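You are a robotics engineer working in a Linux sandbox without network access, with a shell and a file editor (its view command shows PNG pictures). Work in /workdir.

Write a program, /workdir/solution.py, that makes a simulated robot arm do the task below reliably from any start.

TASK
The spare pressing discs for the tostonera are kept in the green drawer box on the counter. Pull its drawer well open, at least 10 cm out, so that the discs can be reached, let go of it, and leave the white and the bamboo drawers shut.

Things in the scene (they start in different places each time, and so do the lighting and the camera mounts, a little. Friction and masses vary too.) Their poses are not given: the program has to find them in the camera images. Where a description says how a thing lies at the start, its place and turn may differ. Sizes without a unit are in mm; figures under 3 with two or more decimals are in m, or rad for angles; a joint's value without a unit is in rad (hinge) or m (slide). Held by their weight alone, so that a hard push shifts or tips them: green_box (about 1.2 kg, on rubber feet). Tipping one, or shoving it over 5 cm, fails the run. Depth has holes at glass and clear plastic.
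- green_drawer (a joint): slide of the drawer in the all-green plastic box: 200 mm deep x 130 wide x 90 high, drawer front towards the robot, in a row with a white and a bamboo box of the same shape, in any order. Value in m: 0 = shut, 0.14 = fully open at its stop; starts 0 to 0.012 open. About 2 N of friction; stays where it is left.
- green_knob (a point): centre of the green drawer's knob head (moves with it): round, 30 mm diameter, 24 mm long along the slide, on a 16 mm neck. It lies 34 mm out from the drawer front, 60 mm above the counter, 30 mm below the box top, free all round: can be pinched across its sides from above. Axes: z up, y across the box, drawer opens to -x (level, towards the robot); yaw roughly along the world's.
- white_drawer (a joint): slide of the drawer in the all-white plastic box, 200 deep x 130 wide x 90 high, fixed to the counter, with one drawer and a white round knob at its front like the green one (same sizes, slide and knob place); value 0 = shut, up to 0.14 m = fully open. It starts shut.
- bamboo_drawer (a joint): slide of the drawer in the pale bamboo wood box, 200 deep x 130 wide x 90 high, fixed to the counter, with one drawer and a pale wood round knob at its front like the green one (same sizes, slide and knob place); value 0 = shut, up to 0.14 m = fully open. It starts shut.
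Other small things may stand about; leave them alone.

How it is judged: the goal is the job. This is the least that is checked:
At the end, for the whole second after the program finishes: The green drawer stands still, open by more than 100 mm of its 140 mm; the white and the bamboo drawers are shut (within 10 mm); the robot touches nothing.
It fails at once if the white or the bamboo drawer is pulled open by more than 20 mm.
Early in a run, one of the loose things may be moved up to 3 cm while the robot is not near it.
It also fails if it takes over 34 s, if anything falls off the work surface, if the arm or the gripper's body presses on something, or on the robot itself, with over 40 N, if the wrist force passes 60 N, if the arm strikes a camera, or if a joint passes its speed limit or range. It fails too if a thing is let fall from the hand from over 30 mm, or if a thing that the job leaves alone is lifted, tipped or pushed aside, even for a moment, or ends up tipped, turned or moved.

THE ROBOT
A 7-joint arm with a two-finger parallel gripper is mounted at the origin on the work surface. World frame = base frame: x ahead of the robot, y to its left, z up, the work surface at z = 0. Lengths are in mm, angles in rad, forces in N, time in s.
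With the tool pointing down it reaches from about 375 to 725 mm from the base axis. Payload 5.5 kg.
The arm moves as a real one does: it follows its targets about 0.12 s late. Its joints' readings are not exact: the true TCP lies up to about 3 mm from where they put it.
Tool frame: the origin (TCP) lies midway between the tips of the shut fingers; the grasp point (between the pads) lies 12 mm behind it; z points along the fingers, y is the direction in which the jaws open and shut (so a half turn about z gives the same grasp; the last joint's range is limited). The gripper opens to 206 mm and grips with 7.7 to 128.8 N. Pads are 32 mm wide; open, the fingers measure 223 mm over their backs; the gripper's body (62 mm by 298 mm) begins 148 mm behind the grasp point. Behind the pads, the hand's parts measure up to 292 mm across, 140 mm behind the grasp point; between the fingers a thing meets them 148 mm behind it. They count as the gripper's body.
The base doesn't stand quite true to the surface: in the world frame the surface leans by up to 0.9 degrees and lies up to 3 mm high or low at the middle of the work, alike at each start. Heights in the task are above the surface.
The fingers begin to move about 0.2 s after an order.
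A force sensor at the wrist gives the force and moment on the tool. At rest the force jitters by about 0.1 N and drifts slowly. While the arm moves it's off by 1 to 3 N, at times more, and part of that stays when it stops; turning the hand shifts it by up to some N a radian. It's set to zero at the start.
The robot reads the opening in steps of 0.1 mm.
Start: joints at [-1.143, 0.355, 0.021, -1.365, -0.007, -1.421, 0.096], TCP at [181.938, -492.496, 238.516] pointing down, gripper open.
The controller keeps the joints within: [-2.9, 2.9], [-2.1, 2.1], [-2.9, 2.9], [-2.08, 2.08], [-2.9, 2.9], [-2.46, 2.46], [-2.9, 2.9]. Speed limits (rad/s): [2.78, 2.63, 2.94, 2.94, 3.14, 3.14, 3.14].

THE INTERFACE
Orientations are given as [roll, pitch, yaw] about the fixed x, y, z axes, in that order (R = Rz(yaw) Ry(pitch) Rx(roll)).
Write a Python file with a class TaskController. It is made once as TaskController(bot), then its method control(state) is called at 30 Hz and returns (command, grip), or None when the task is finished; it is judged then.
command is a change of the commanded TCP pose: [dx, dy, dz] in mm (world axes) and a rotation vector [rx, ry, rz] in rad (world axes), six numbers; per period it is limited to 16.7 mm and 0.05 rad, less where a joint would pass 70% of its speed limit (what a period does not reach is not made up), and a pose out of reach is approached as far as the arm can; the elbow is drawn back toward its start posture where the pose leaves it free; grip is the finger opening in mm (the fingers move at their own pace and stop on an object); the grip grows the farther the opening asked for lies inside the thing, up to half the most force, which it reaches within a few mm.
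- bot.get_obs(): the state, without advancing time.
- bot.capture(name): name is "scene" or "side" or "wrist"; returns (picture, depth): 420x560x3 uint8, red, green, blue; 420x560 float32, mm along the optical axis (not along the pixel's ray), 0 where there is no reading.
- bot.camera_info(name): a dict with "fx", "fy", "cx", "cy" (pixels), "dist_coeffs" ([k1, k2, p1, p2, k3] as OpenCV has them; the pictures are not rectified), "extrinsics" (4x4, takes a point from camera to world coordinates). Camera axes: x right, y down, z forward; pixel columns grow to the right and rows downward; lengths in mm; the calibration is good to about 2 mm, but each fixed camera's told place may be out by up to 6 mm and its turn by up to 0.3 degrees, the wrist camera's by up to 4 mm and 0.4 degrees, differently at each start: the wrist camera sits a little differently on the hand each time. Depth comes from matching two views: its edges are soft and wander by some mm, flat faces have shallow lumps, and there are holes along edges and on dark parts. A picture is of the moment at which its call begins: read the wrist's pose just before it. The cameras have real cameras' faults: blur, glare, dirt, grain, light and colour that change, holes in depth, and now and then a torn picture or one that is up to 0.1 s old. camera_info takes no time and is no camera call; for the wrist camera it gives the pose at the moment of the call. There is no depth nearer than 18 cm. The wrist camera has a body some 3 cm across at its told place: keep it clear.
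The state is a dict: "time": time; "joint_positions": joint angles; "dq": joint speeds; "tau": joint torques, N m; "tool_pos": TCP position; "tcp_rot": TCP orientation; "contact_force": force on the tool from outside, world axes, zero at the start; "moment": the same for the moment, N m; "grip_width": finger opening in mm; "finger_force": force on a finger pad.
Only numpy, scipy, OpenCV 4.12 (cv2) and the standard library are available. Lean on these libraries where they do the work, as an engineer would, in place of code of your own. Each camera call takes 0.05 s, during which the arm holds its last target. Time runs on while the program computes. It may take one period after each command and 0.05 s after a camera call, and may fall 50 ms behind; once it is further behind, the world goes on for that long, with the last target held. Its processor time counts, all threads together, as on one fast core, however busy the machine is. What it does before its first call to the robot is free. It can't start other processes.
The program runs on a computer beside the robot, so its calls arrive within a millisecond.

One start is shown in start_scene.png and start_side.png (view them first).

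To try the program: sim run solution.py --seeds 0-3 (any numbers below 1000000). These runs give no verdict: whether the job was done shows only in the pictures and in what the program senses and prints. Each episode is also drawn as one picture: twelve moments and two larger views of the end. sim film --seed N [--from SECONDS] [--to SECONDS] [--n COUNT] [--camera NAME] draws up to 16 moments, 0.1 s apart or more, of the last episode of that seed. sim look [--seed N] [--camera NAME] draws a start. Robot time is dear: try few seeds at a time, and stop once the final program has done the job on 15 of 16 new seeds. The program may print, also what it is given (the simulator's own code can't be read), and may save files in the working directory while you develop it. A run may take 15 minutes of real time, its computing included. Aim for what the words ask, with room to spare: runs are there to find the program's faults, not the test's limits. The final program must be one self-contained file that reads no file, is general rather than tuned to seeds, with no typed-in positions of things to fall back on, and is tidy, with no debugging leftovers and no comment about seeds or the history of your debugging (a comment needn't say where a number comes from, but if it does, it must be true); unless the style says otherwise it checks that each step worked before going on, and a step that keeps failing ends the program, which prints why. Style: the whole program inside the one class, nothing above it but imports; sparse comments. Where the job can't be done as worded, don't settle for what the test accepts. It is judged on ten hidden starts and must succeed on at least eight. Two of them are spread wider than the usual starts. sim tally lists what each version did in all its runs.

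View /workdir/start_scene.png

View /workdir/start_side.png

```bash
cd /workdir; ls -la; sim --help; sim run --help; sim look --help; sim film --help
```

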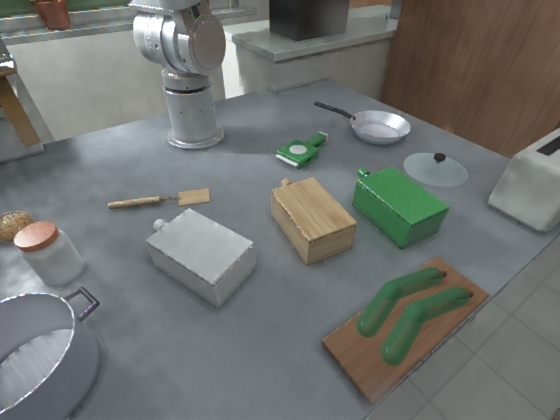

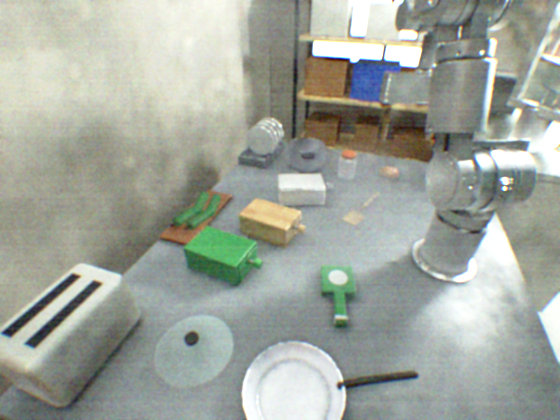

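```text
total 580
drwxr-xr-x  3 agent agent   4096 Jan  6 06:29 .
drwxr-xr-x 23 root  root    4096 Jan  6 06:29 ..
drwxr-xr-x  2 agent agent   4096 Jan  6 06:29 pics
-rw-r--r--  1 agent agent 239900 Jan  1  1970 start_scene.png
-rw-r--r--  1 agent agent 338761 Jan  1  1970 start_side.png
usage: sim [-h] {run,look,film,tally} ...

positional arguments:
  {run,look,film,tally}

options:
  -h, --help            show this help message and exit
usage: sim run [-h] [--seeds SEEDS] [--film] program

positional arguments:
  program

options:
  -h, --help     show this help message and exit
  --seeds SEEDS
  --film
usage: sim look [-h] [--seed SEED] [--camera CAMERA]

options:
  -h, --help       show this help message and exit
  --seed SEED
  --camera CAMERA
usage: sim film [-h] [--seed SEED] [--from START] [--to STOP] [--n N]
                [--camera CAMERA]

options:
  -h, --help       show this help message and exit
  --seed SEED
  --from START
  --to STOP
  --n N
  --camera CAMERA
```

```bash
cd /workdir; cat > probe.py <<'E'
import numpy as np, pickle, time, os
class TaskController:
    def __init__(s, bot):
        s.bot=bot
    def control(s, st):
        d={'st':st}
        for n in ('scene','side','wrist'):
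            d[n]=(s.bot.camera_info(n),)+tuple(s.bot.capture(n))
        print(st)
        for n in ('scene','side','wrist'): print(n,d[n][0])
        os.makedirs('data',exist_ok=True)
        pickle.dump(d,open('data/p%d.pkl'%len(os.listdir('data')),'wb'))
        return None
E
sim run probe.py --seeds 0; ls data pics; for i in 1 2 3 4 5 6; do sim look --seed $i; done; python -c "import matplotlib; print(1)"
```

```text
seed 0: ran (1.45 s)
  peaks (forces smoothed over 0.04 s; joint_speed as a share of its limit): {'wrist_N': 0.1, 'joint_speed': 0.0}
  printed:
    {'time': 0.0, 'joint_positions': array([-1.14249874,  0.35517366,  0.02126883, -1.36592323, -0.00733185,
           -1.42150969,  0.09550679]), 'dq': array([-0.00168295, -0.00073279, -0.00121991, -0.00029549,  0.00074053,
            0.00256504,  0.00047629]), 'tau': array([-5.13073733e-01, -6.41887053e+01, -3.83143320e+00,  3.78258752e+01,
           -2.16947508e+00,  6.91950411e-03,  5.53059809e-02]), 'tool_pos': array([ 181.82813728, -492.10512143,  238.10372106]), 'tcp_rot': array([-3.14153605e+00,  9.45745378e-04, -1.21696642e+00]), 'contact_force': array([0., 0., 0.]), 'moment': array([-0.00301075, -0.00194746, -0.00452864]), 'finger_force': 0.0, 'grip_width': 205.653}
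    scene {'fx': 305.08333333333337, 'fy': 305.08333333333337, 'cx': 279.7916666666667, 'cy': 209.79166666666666, 'dist_coeffs': array([0., 0., 0., 0., 0.]), 'extrinsics': array([[ 5.77609407e-01,  5.53558568e-01, -5.99950235e-01,
             1.03788369e+03],
           [ 8.16269728e-01, -3.84075870e-01,  4.31496764e-01,
            -3.34620632e+02],
           [ 8.43232191e-03, -7.38957805e-01, -6.73698937e-01,
             5.92161720e+02],
           [ 0.00000000e+00,  0.00000000e+00,  0.00000000e+00,
             1.00000000e+00]])}
    side {'fx': 292.25, 'fy': 292.25, 'cx': 289.25, 'cy': 217.0, 'dist_coeffs': array([-0.0295,  0.    ,  0.    ,  0.    ,  0.    ]), 'extrinsics': array([[-9.56162988e-01, -1.72732358e-01,  2.36465375e-01,
             3.07800918e+02],
           [-2.92727306e-01,  5.41898490e-01, -7.87817714e-01,
             8.95753912e+02],
           [ 7.94138219e-03, -8.22502011e-01, -5.68706757e-01,
             7.16407656e+02],
           [ 0.00000000e+00,  0.00000000e+00,  0.00000000e+00,
             1.00000000e+00]])}
    wrist {'fx': 381.815, 'fy': 381.28999999999996, 'cx': 282.7375, 'cy': 211.29375000000002, 'dist_coeffs': array([-0.05506,  0.06144, -0.00035,  0.00123, -0.02112]), 'extrinsics': array([[-9.37889053e-01, -3.38595294e-01, -7.56131710e-02,
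             2.13323384e+02],
           [-3.46933589e-01,  9.16029388e-01,  2.01313799e-01,
            -5.66364629e+02],
           [ 1.09998173e-03,  2.15042757e-01, -9.76604015e-01,
             4.95371756e+02],
           [ 0.00000000e+00,  0.00000000e+00,  0.00000000e+00,
             1.00000000e+00]])}
1 run
data:
p0.pkl

pics:
picture: /workdir/pics/look_1.png
picture: /workdir/pics/look_2.png
picture: /workdir/pics/look_3.png
picture: /workdir/pics/look_4.png
picture: /workdir/pics/look_5.png
picture: /workdir/pics/look_6.png
Traceback (most recent call last):
  File "<string>", line 1, in <module>
    import matplotlib; print(1)
    ^^^^^^^^^^^^^^^^^
ModuleNotFoundError: No module named 'matplotlib'
```

```bash
cd /workdir; python -c "
import cv2,numpy as np
ims=[cv2.imread(f'pics/look_{i}.png') for i in range(1,7)]
print(ims[0].shape)
cv2.imwrite('m.png',np.vstack([np.hstack(ims[i:i+2]) for i in (0,2,4)]))
"; sim run probe.py --seeds 1-7 | grep seed
```

View /workdir/m.png

```text
(420, 560, 3)
seed 1: ran (1.45 s)
seed 2: ran (1.45 s)
seed 3: ran (1.45 s)
seed 4: ran (1.45 s)
seed 5: ran (1.45 s)
seed 6: ran (1.45 s)
seed 7: ran (1.45 s)
```

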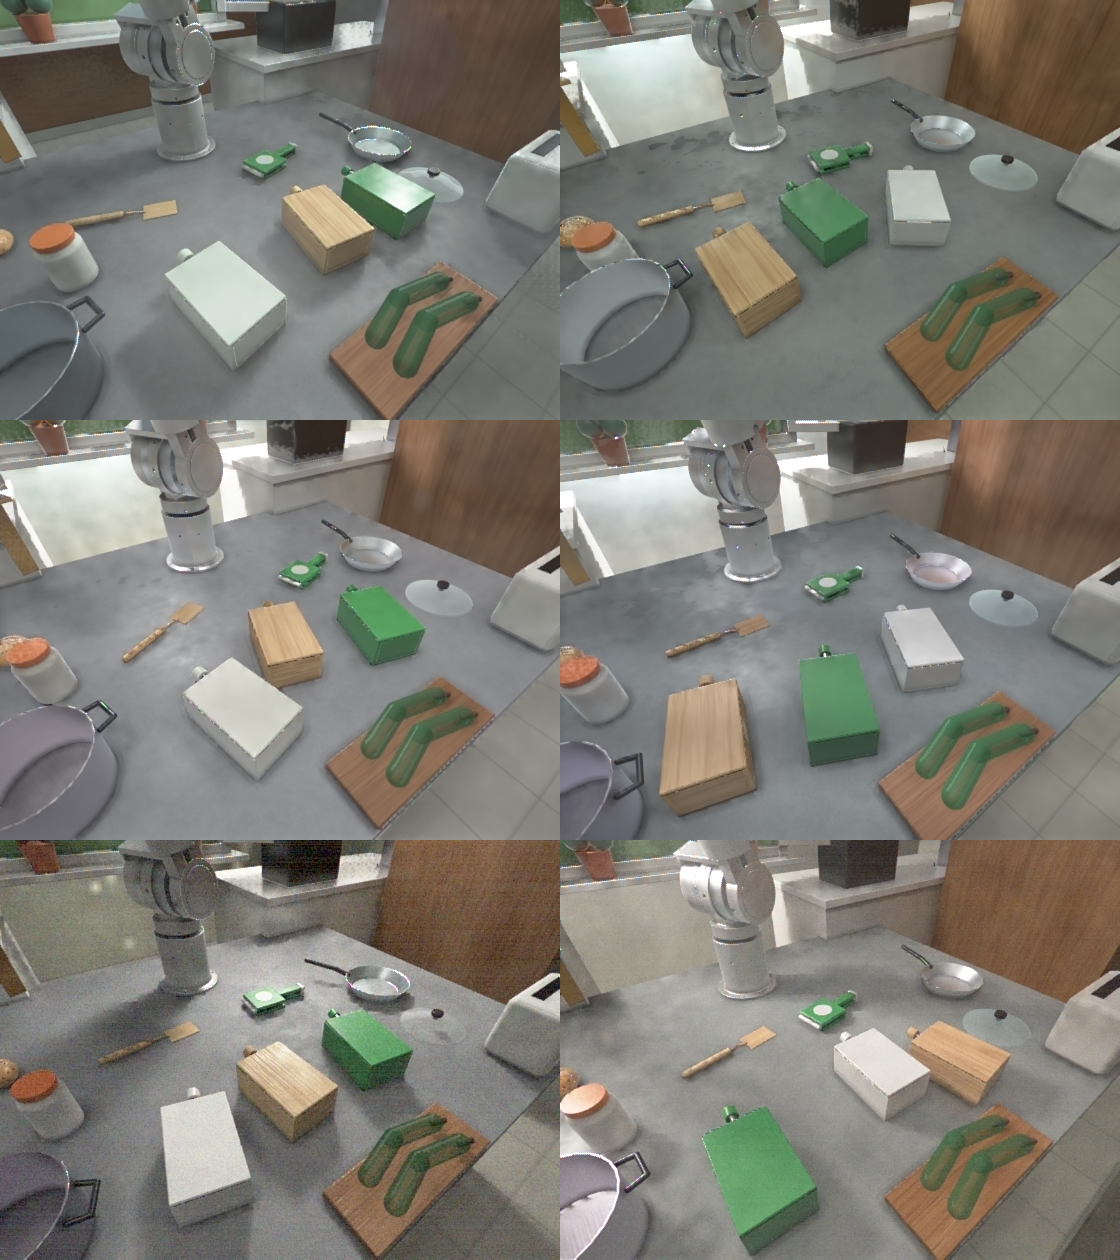

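```bash
cd /workdir; cat > viz.py <<'E'
import cv2,numpy as np,pickle
def cloud(info,img,dep):
    K=np.array([[info['fx'],0,info['cx']],[0,info['fy'],info['cy']],[0,0,1]])
    v,u=np.mgrid[:420,:560]
    r=cv2.undistortPoints(np.stack([u,v],-1).reshape(-1,1,2).astype(np.float32),K,info['dist_coeffs']).reshape(420,560,2)
    p=np.dstack([r*dep[...,None],dep]);E=info['extrinsics']
    return p@E[:3,:3].T+E[:3,3]
if __name__=='__main__':
  rows=[]
  for i in range(8):
    d=pickle.load(open(f'data/p{i}.pkl','rb'))
    M=np.zeros((500,450,3),np.uint8)
    P=[];C=[]
    for n in('scene','side'):
        p=cloud(*d[n]);ok=(d[n][2]>0)&(p[...,2]<200)
        P.append(p[ok]);C.append(d[n][1][ok])
        hsv=cv2.cvtColor(cv2.GaussianBlur(d[n][1],(5,5),0),cv2.COLOR_RGB2HSV)
        g=ok&(hsv[...,0]>40)&(hsv[...,0]<90)&(hsv[...,1]>70)&(abs(p[...,2]-90)<12)&(p[...,0]>200)&(p[...,0]<900)
        print(i,n,g.sum(),np.median(p[g],0).round(1),np.median(hsv[g],0),p[g][:,2].std().round(1))
    P=np.vstack(P);C=np.vstack(C);o=np.argsort(P[:,2])
    for p,c in zip(P[o],C[o]):
        cv2.circle(M,(int(p[0]/2),int(250-p[1]/2)),1,[int(x) for x in c[::-1]],-1)
    for x in range(0,450,50): M[::4,x]=(0,0,255)
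    for x in range(0,500,50): M[x,::4]=(0,0,255)
    rows.append(M)
  cv2.imwrite('m.png',np.vstack([np.hstack(rows[:4]),np.hstack(rows[4:])]))
  d=pickle.load(open(f'data/p0.pkl','rb'))
  cv2.imwrite('w.png',np.vstack([np.hstack([d[n][1][...,::-1] for n in('scene','side','wrist')]),np.hstack([cv2.applyColorMap((d[n][2]/6).clip(0,255).astype(np.uint8),cv2.COLORMAP_JET) for n in('scene','side','wrist')])]))
E
python viz.py
```

View /workdir/m.png

View /workdir/w.png

```text
0 scene 2948 [ 640.4 -258.4   98.6] [ 65.  85. 169.] 4.9
0 side 528 [ 584.7 -236.4   83.9] [ 64. 118. 148.] 3.3
1 scene 2566 [714.1 213.7  89.4] [ 64. 114. 156.] 3.1
1 side 1571 [678.8 248.2  96.1] [ 59. 150.  90.] 5.8
2 scene 2939 [594.  -65.4  90.2] [ 65.  90. 134.] 3.1
2 side 871 [572.5 -43.6  86.9] [ 66. 128. 144.] 3.5
3 scene 496 [658.3 217.1  88.6] [ 62.  83. 103.] 4.7
3 side 1781 [670.9 300.4  92.5] [ 65. 149. 104.] 4.5
4 scene 5245 [ 751.1 -118.5   93.4] [ 66.  90. 143.] 2.9
4 side 712 [725.  -97.7  85.3] [ 57. 165.  61.] 3.0
5 scene 2334 [710.3 194.9  93.4] [ 63.  94. 165.] 4.0
5 side 1489 [665.7 221.8  92. ] [ 66. 122. 241.] 4.3
6 scene 8101 [ 758.  -299.8   90.2] [ 63.  94. 157.] 2.0
6 side 573 [ 718.  -266.6   96.4] [ 65. 180.  54.] 6.2
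7 scene 4107 [ 689.2 -269.3   93.6] [ 66.  81. 113.] 3.1
7 side 646 [ 630.6 -245.3   93.6] [ 65. 129. 213.] 5.5
```

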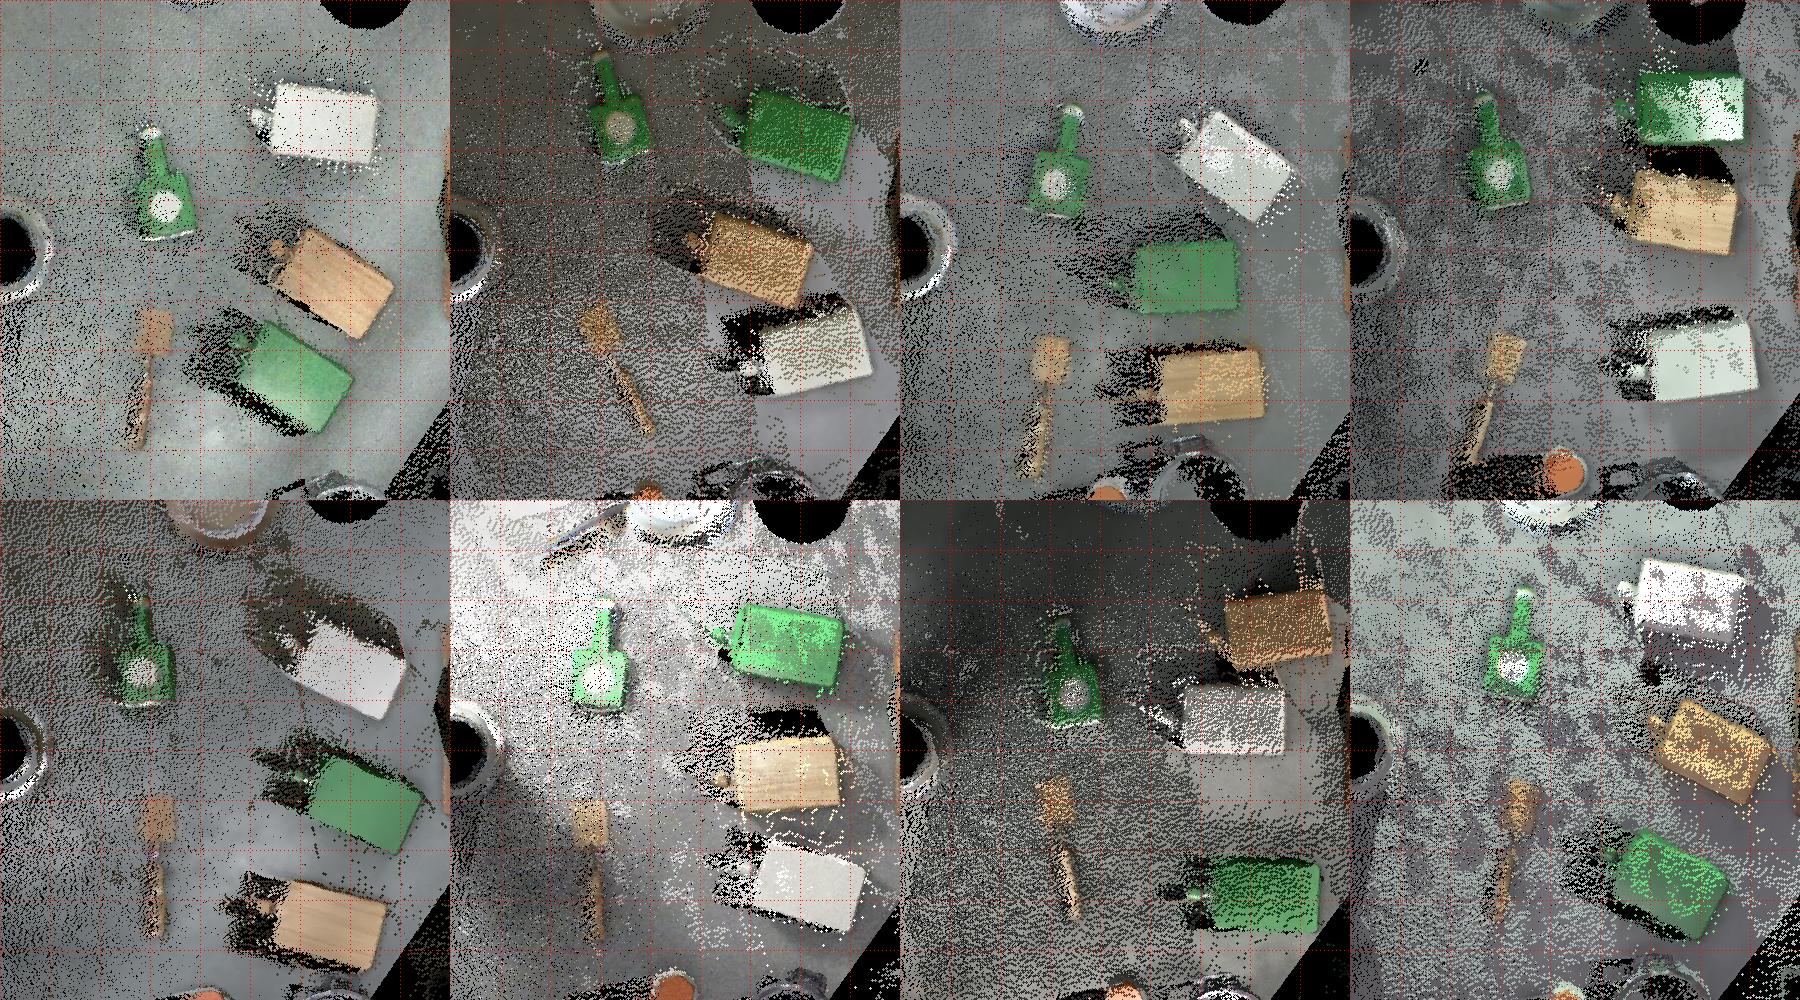

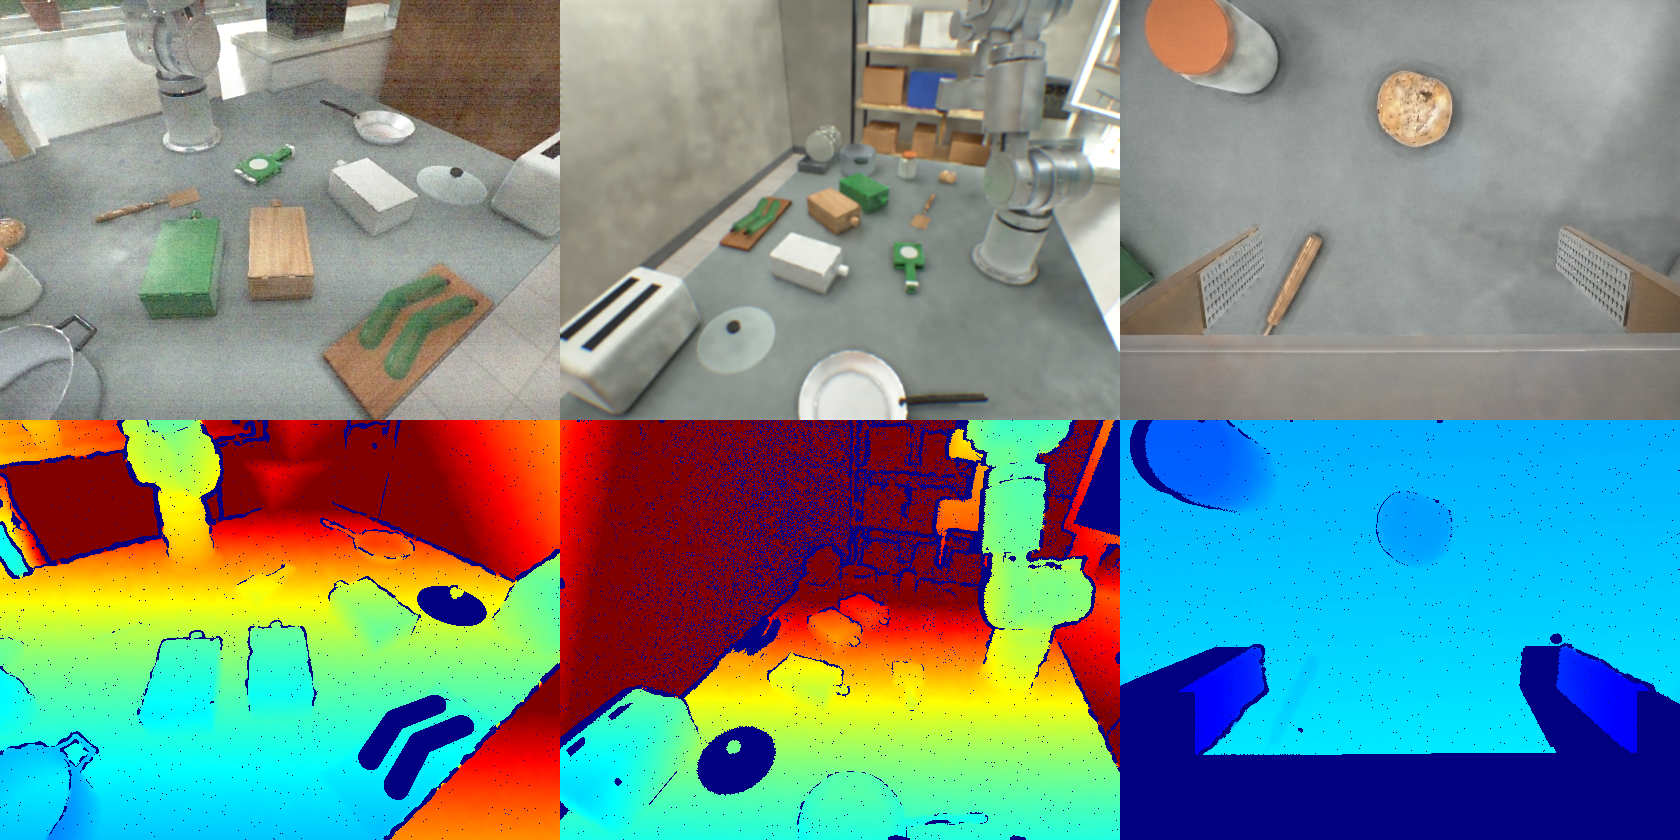

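```bash
cd /workdir; cat > pads.py <<'E'
from viz import *
from scipy.spatial.transform import Rotation as Ro
out=[]
for i in range(8):
    d=pickle.load(open(f'data/p{i}.pkl','rb'));st=d['st']
    R=Ro.from_euler('xyz',st['tcp_rot']).as_matrix()
    E=d['wrist'][0]['extrinsics']
    p=(cloud(*d['wrist'])[d['wrist'][2]>0]-st['tool_pos'])@R
    p=p[p[:,2]<30]
    s=''
    im=np.zeros((300,400,3),np.uint8)
    for k,sg in enumerate((-1,1)):
        q=p[(p[:,1]*sg>80)]
        f=q[(abs(q[:,0])<9)&(q[:,2]>-35)&(q[:,2]<-10)]
        g=q[(q[:,2]>-35)&(q[:,2]<-10)]
        s+=' y %.1f sd %.1f n %d x %s ztip %.1f |'%(np.median(f[:,1]),f[:,1].std(),len(f),np.percentile(g[:,0],[2,98]).round(1),np.percentile(q[:,2],99))
        for a in q: 
            cv2.circle(im,(int(100+200*k+a[0]*3),int(270+a[2]*3)),0,(255,int(np.clip((abs(a[1])-95)*15,0,255)),0))
    out.append(im)
    print(i,s,((E[:3,3]-st['tool_pos'])@R).round(1))
cv2.imwrite('m.png',np.vstack([np.hstack(out[:4]),np.hstack(out[4:])]))
E
python pads.py
cat > probe2.py <<'E'
import numpy as np, pickle, os
from scipy.spatial.transform import Rotation as Ro
class TaskController:
    def __init__(s, bot):
        s.bot=bot; s.log=[]; s.g=s.run(); st=bot.get_obs(); s.p=st['tool_pos'].copy(); s.R=Ro.from_euler('xyz',st['tcp_rot']); s.grip=206
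    def control(s, st):
        s.st=st; s.log.append(st)
        return next(s.g,None)
    def move(s,p,R,T):
        p0,R0=s.p.copy(),s.R; rv=(R*R0.inv()).as_rotvec(); n=int(T*30); a0=0
        for i in range(1,n+1):
            t=i/n; a=t*t*(3-2*t)
            yield np.r_[(p-p0)*(a-a0),rv*(a-a0)],s.grip
            a0=a
        s.p=np.array(p,float); s.R=R
        for i in range(12): yield np.zeros(6),s.grip
        print(s.st['time'],s.st['tool_pos'],s.st['tcp_rot'],s.st['joint_positions'].round(2),s.st['contact_force'].round(1),s.st['grip_width'])
    def run(s):
        caps=[]
        def cap():
            caps.append((s.bot.get_obs(),s.bot.camera_info('wrist'))+tuple(s.bot.capture('wrist')))
        R=lambda t:Ro.from_euler('xyz',[np.pi,t,0.05])
        yield from s.move(np.array([435,-70,240.]),R(0),2.5); cap()
        yield from s.move(np.array([435,-70,140.]),R(0),1); cap()
        s.grip=60
        yield from s.move(np.array([435,-70,140.]),R(.25),1.5); cap()
        yield from s.move(np.array([320,-70,140.]),R(.25),1.5); cap()
        yield from s.move(np.array([650,100,200.]),R(-.1),2); cap()
        pickle.dump((s.log,caps),open('k.pkl','wb'))
E
sim run probe2.py --seeds 2
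```

View /workdir/m.png

```text
0  y -101.2 sd 0.7 n 378 x [-18.4  13.9] ztip 2.3 | y 105.2 sd 3.8 n 478 x [-16.  13.] ztip -3.9 | [  80.3   -3.8 -257.3]
1  y -102.3 sd 0.7 n 437 x [-15.1  16.3] ztip 4.9 | y 104.7 sd 4.4 n 462 x [-12.8  15.4] ztip -5.3 | [  80.3   -3.8 -257.3]
2  y -101.5 sd 0.6 n 452 x [-23.6  13.4] ztip 2.5 | y 105.0 sd 6.3 n 428 x [-16.8  12.5] ztip -4.0 | [  80.3   -3.8 -257.3]
3  y -104.8 sd 0.5 n 442 x [-20.1  14.5] ztip -0.9 | y 101.6 sd 3.5 n 445 x [-14.6  14.4] ztip -5.2 | [  80.3   -3.8 -257.3]
4  y -100.3 sd 0.7 n 426 x [-17.4  17.1] ztip 1.4 | y 104.0 sd 6.0 n 445 x [-11.6  17.4] ztip -3.5 | [  80.3   -3.8 -257.3]
5  y -100.7 sd 0.5 n 370 x [-14.7  19.9] ztip 4.6 | y 105.0 sd 4.1 n 498 x [-10.4  18.3] ztip -4.0 | [  80.3   -3.8 -257.3]
6  y -100.7 sd 0.4 n 385 x [-16.6  16.2] ztip 2.9 | y 105.8 sd 2.7 n 479 x [-13.9  15.4] ztip -8.4 | [  80.3   -3.8 -257.3]
7  y -102.7 sd 0.5 n 415 x [-19.9  15.8] ztip 3.6 | y 102.8 sd 5.9 n 472 x [-12.3  15.7] ztip -6.3 | [  80.3   -3.8 -257.3]
seed 2: ran (12.05 s)
  peaks (forces smoothed over 0.04 s; joint_speed as a share of its limit): {'wrist_N': 1.74, 'joint_speed': 0.18}
  printed:
    2.9 [434.81006996 -71.69355208 240.54700031] [ 3.13983986e+00 -1.11418111e-03  4.89669639e-02] [-0.27  0.12  0.24 -1.66 -0.03 -1.36 -0.07] [-0.2  1.1 -0.2] 205.653
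    4.35 [433.70977483 -70.52841268 140.15595208] [3.14133311e+00 5.61786958e-04 5.00133775e-02] [-0.13  0.23  0.09 -1.82 -0.02 -1.09 -0.08] [0.1 0.9 0.1] 205.653
    6.3 [435.12447474 -70.80341923 140.82861617] [3.13911214 0.24886446 0.05174179] [-0.09  0.47  0.09 -1.51 -0.06 -1.41 -0.04] [ 0.5  0.5 -0.3] 59.976
    8.25 [319.50360023 -70.37011047 140.69823409] [-3.14152404  0.2485623   0.04984826] [-0.    0.27 -0.05 -1.82 -0.01 -1.3  -0.1 ] [-0.2  0.9 -0.1] 59.976
    10.7 [649.8308119  101.09059034 200.08143535] [-3.13996671 -0.10041801  0.05099559] [ 0.17  0.54  0.12 -1.18 -0.08 -1.32  0.23] [ 0.1  1.2 -0.1] 59.976
seed 2 drawn, picture: /workdir/pics/film_9_2.png
1 run
```

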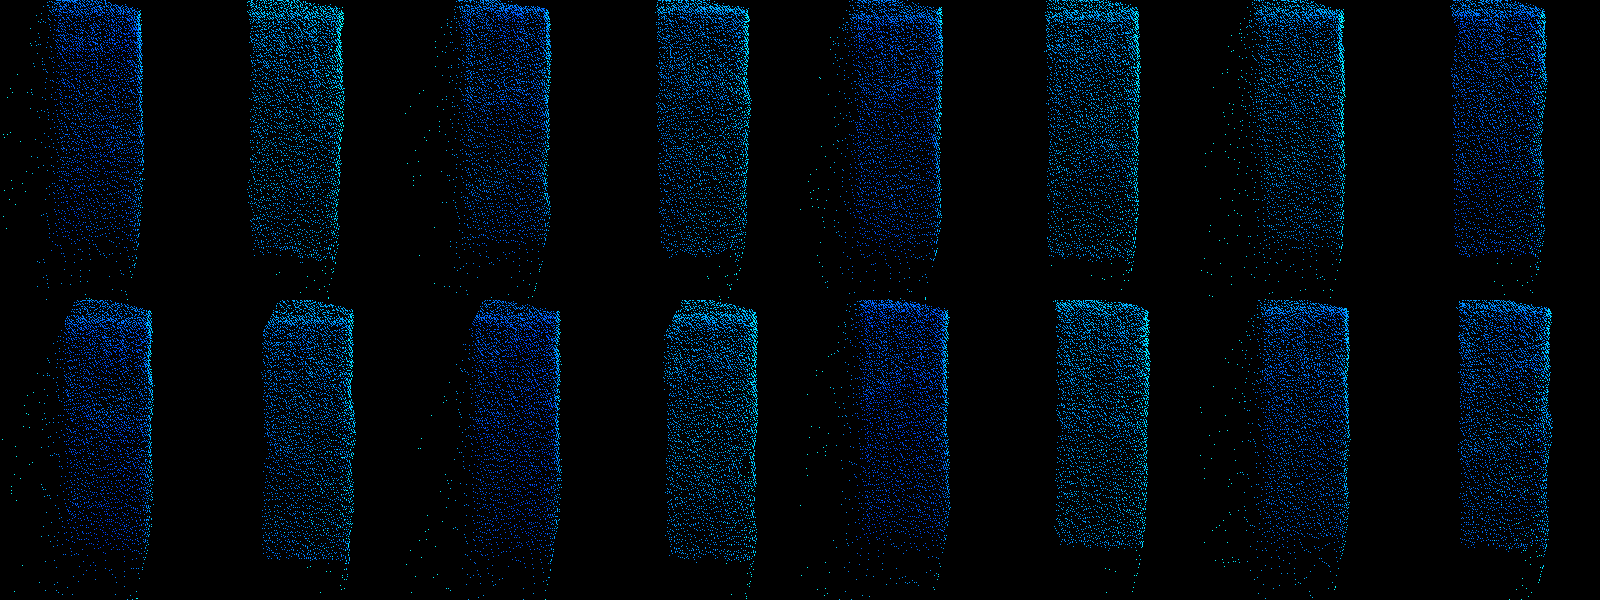

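```bash
cd /workdir; cat > kin.py <<'E'
from viz import *
from scipy.spatial.transform import Rotation as Ro
log,caps=pickle.load(open('k.pkl','rb'))
A=[];b=[]
for st in log:
    q=st['joint_positions']
    R1=Ro.from_euler('ZY',[q[0],q[1]]);R2=R1*Ro.from_euler('ZY',[q[2],-q[3]])
    R=Ro.from_euler('xyz',st['tcp_rot'])
    z=[0,0,1]
    A.append(np.c_[z,R1.apply(z),R2.apply(z),R.apply(z)]);b.append(st['tool_pos'])
A=np.vstack(A);b=np.hstack(b);x=np.linalg.lstsq(A,b,rcond=None)[0];print(x,np.abs(A@x-b).max())
top=[];bot=[]
for st,info,img,dep in caps:
    p=cloud(info,img,dep)
    top.append(img[...,::-1]);h=cv2.applyColorMap((p[...,2]*2).clip(0,255).astype(np.uint8),cv2.COLORMAP_JET);h[dep==0]=0;bot.append(h)
cv2.imwrite('m.png',np.vstack([np.hstack(top[:3]),np.hstack(bot[:3])]))
E
python kin.py
```

View /workdir/m.png

View /workdir/pics/film_9_2.png

```text
[372.86864448 495.65498432 370.1684374  545.02732068] 52.41784720333732
```

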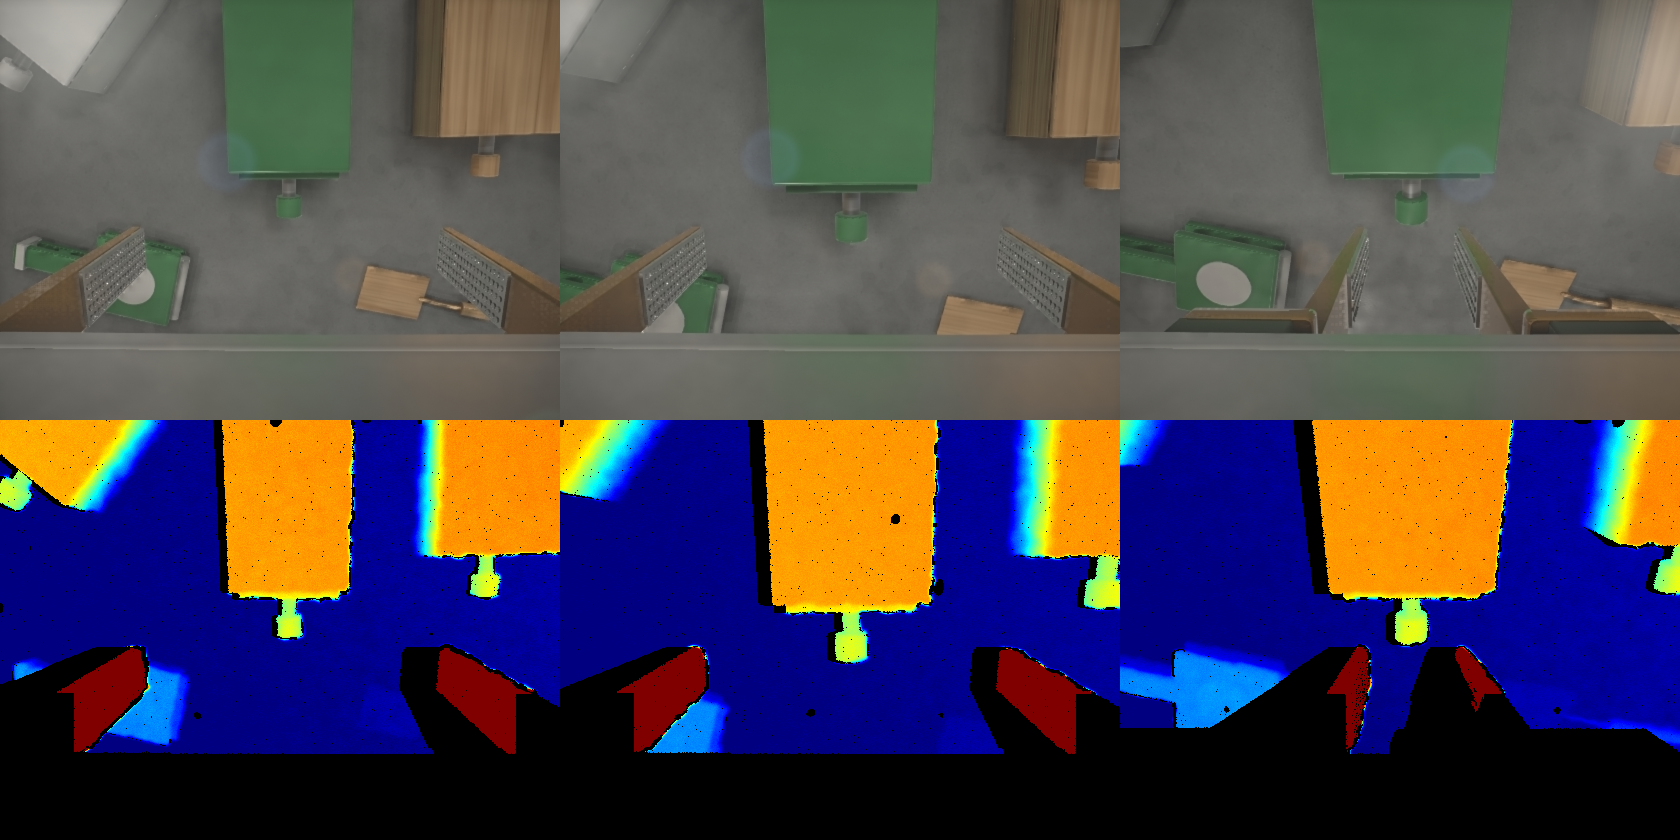

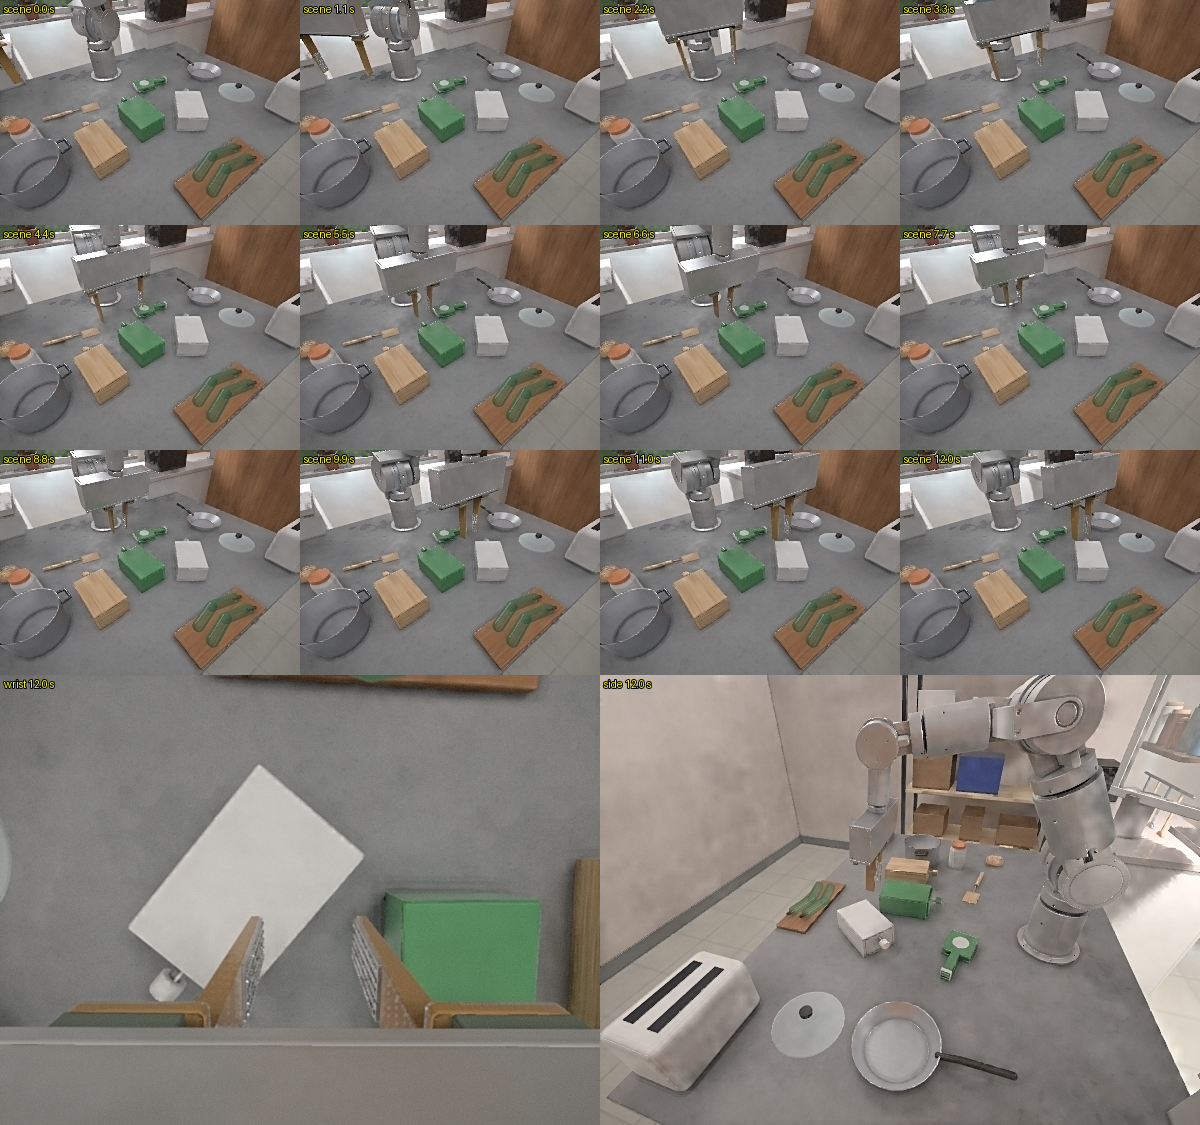

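```bash
cd /workdir; cat > kin.py <<'E'
from viz import *
import itertools
from scipy.spatial.transform import Rotation as Ro
log,caps=pickle.load(open('k.pkl','rb'))
for s1,s3 in itertools.product((1,-1),(1,-1)):
  A=[];b=[]
  for st in log:
    q=st['joint_positions']
    R0=Ro.from_euler('Z',s1*q[0])
    R1=Ro.from_euler('ZY',[s1*q[0],q[1]]);R2=R1*Ro.from_euler('ZY',[s3*q[2],-q[3]])
    R=Ro.from_euler('xyz',st['tcp_rot'])
    z=[0,0,1]
    A.append(np.c_[z,R1.apply(z),R2.apply(z),R.apply(z)]);b.append(st['tool_pos'])
  A=np.vstack(A);b=np.hstack(b);x=np.linalg.lstsq(A,b,rcond=None)[0];print(s1,s3,x,np.abs(A@x-b).max())
for st in log[::15]: print(st['joint_positions'].round(2),st['tool_pos'].round(0))
E
python kin.py
```

```text
1 1 [372.86864448 495.65498432 370.1684374  545.02732068] 52.41784720333732
1 -1 [301.57059678 542.05042045 350.28909676 524.07768824] 144.16730749241756
-1 1 [-632.76615338  803.8787142    73.66766057  -76.79665089] 813.2246394402594
-1 -1 [-187.09375093  382.35854109  233.32856463  -83.69067969] 820.7898554431583
[-1.14  0.36  0.02 -1.37 -0.01 -1.42  0.1 ] [ 182. -492.  238.]
[-1.1   0.31  0.03 -1.43 -0.01 -1.4   0.07] [ 198. -464.  238.]
[-0.92  0.18  0.08 -1.6  -0.01 -1.37  0.  ] [ 256. -368.  239.]
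[-0.68  0.07  0.17 -1.72 -0.01 -1.35 -0.03] [ 329. -244.  240.]
[-0.45  0.06  0.27 -1.73 -0.02 -1.35 -0.04] [ 395. -131.  241.]
[-0.31  0.11  0.3  -1.68 -0.03 -1.36 -0.06] [435. -70. 241.]
[-0.25  0.12  0.23 -1.66 -0.03 -1.36 -0.07] [435. -72. 241.]
[-0.2   0.17  0.17 -1.75 -0.03 -1.23 -0.07] [434. -71. 191.]
[-0.15  0.22  0.12 -1.83 -0.03 -1.09 -0.07] [434. -71. 140.]
[-0.12  0.23  0.08 -1.82 -0.02 -1.09 -0.08] [436. -70. 140.]
[-0.1   0.31  0.07 -1.71 -0.03 -1.2  -0.07] [435. -71. 140.]
[-0.1   0.42  0.09 -1.57 -0.05 -1.36 -0.05] [435. -72. 140.]
[-0.09  0.47  0.09 -1.51 -0.06 -1.41 -0.04] [436. -69. 140.]
[-0.08  0.47  0.07 -1.51 -0.05 -1.41 -0.05] [430. -71. 140.]
[-0.05  0.38  0.02 -1.65 -0.03 -1.36 -0.07] [383. -70. 141.]
[-0.02  0.29 -0.02 -1.79 -0.02 -1.31 -0.09] [332. -70. 141.]
[-0.01  0.27 -0.04 -1.82 -0.01 -1.3  -0.09] [320. -70. 141.]
[ 0.01  0.28 -0.05 -1.78 -0.01 -1.3  -0.07] [340. -63. 144.]
[ 0.07  0.34  0.01 -1.62  0.   -1.31  0.03] [437. -11. 161.]
[ 0.13  0.44  0.07 -1.39 -0.02 -1.31  0.15] [557.  55. 183.]
[ 0.17  0.53  0.11 -1.21 -0.07 -1.32  0.23] [641.  98. 199.]
[ 0.17  0.54  0.12 -1.18 -0.08 -1.32  0.23] [650. 101. 200.]
```

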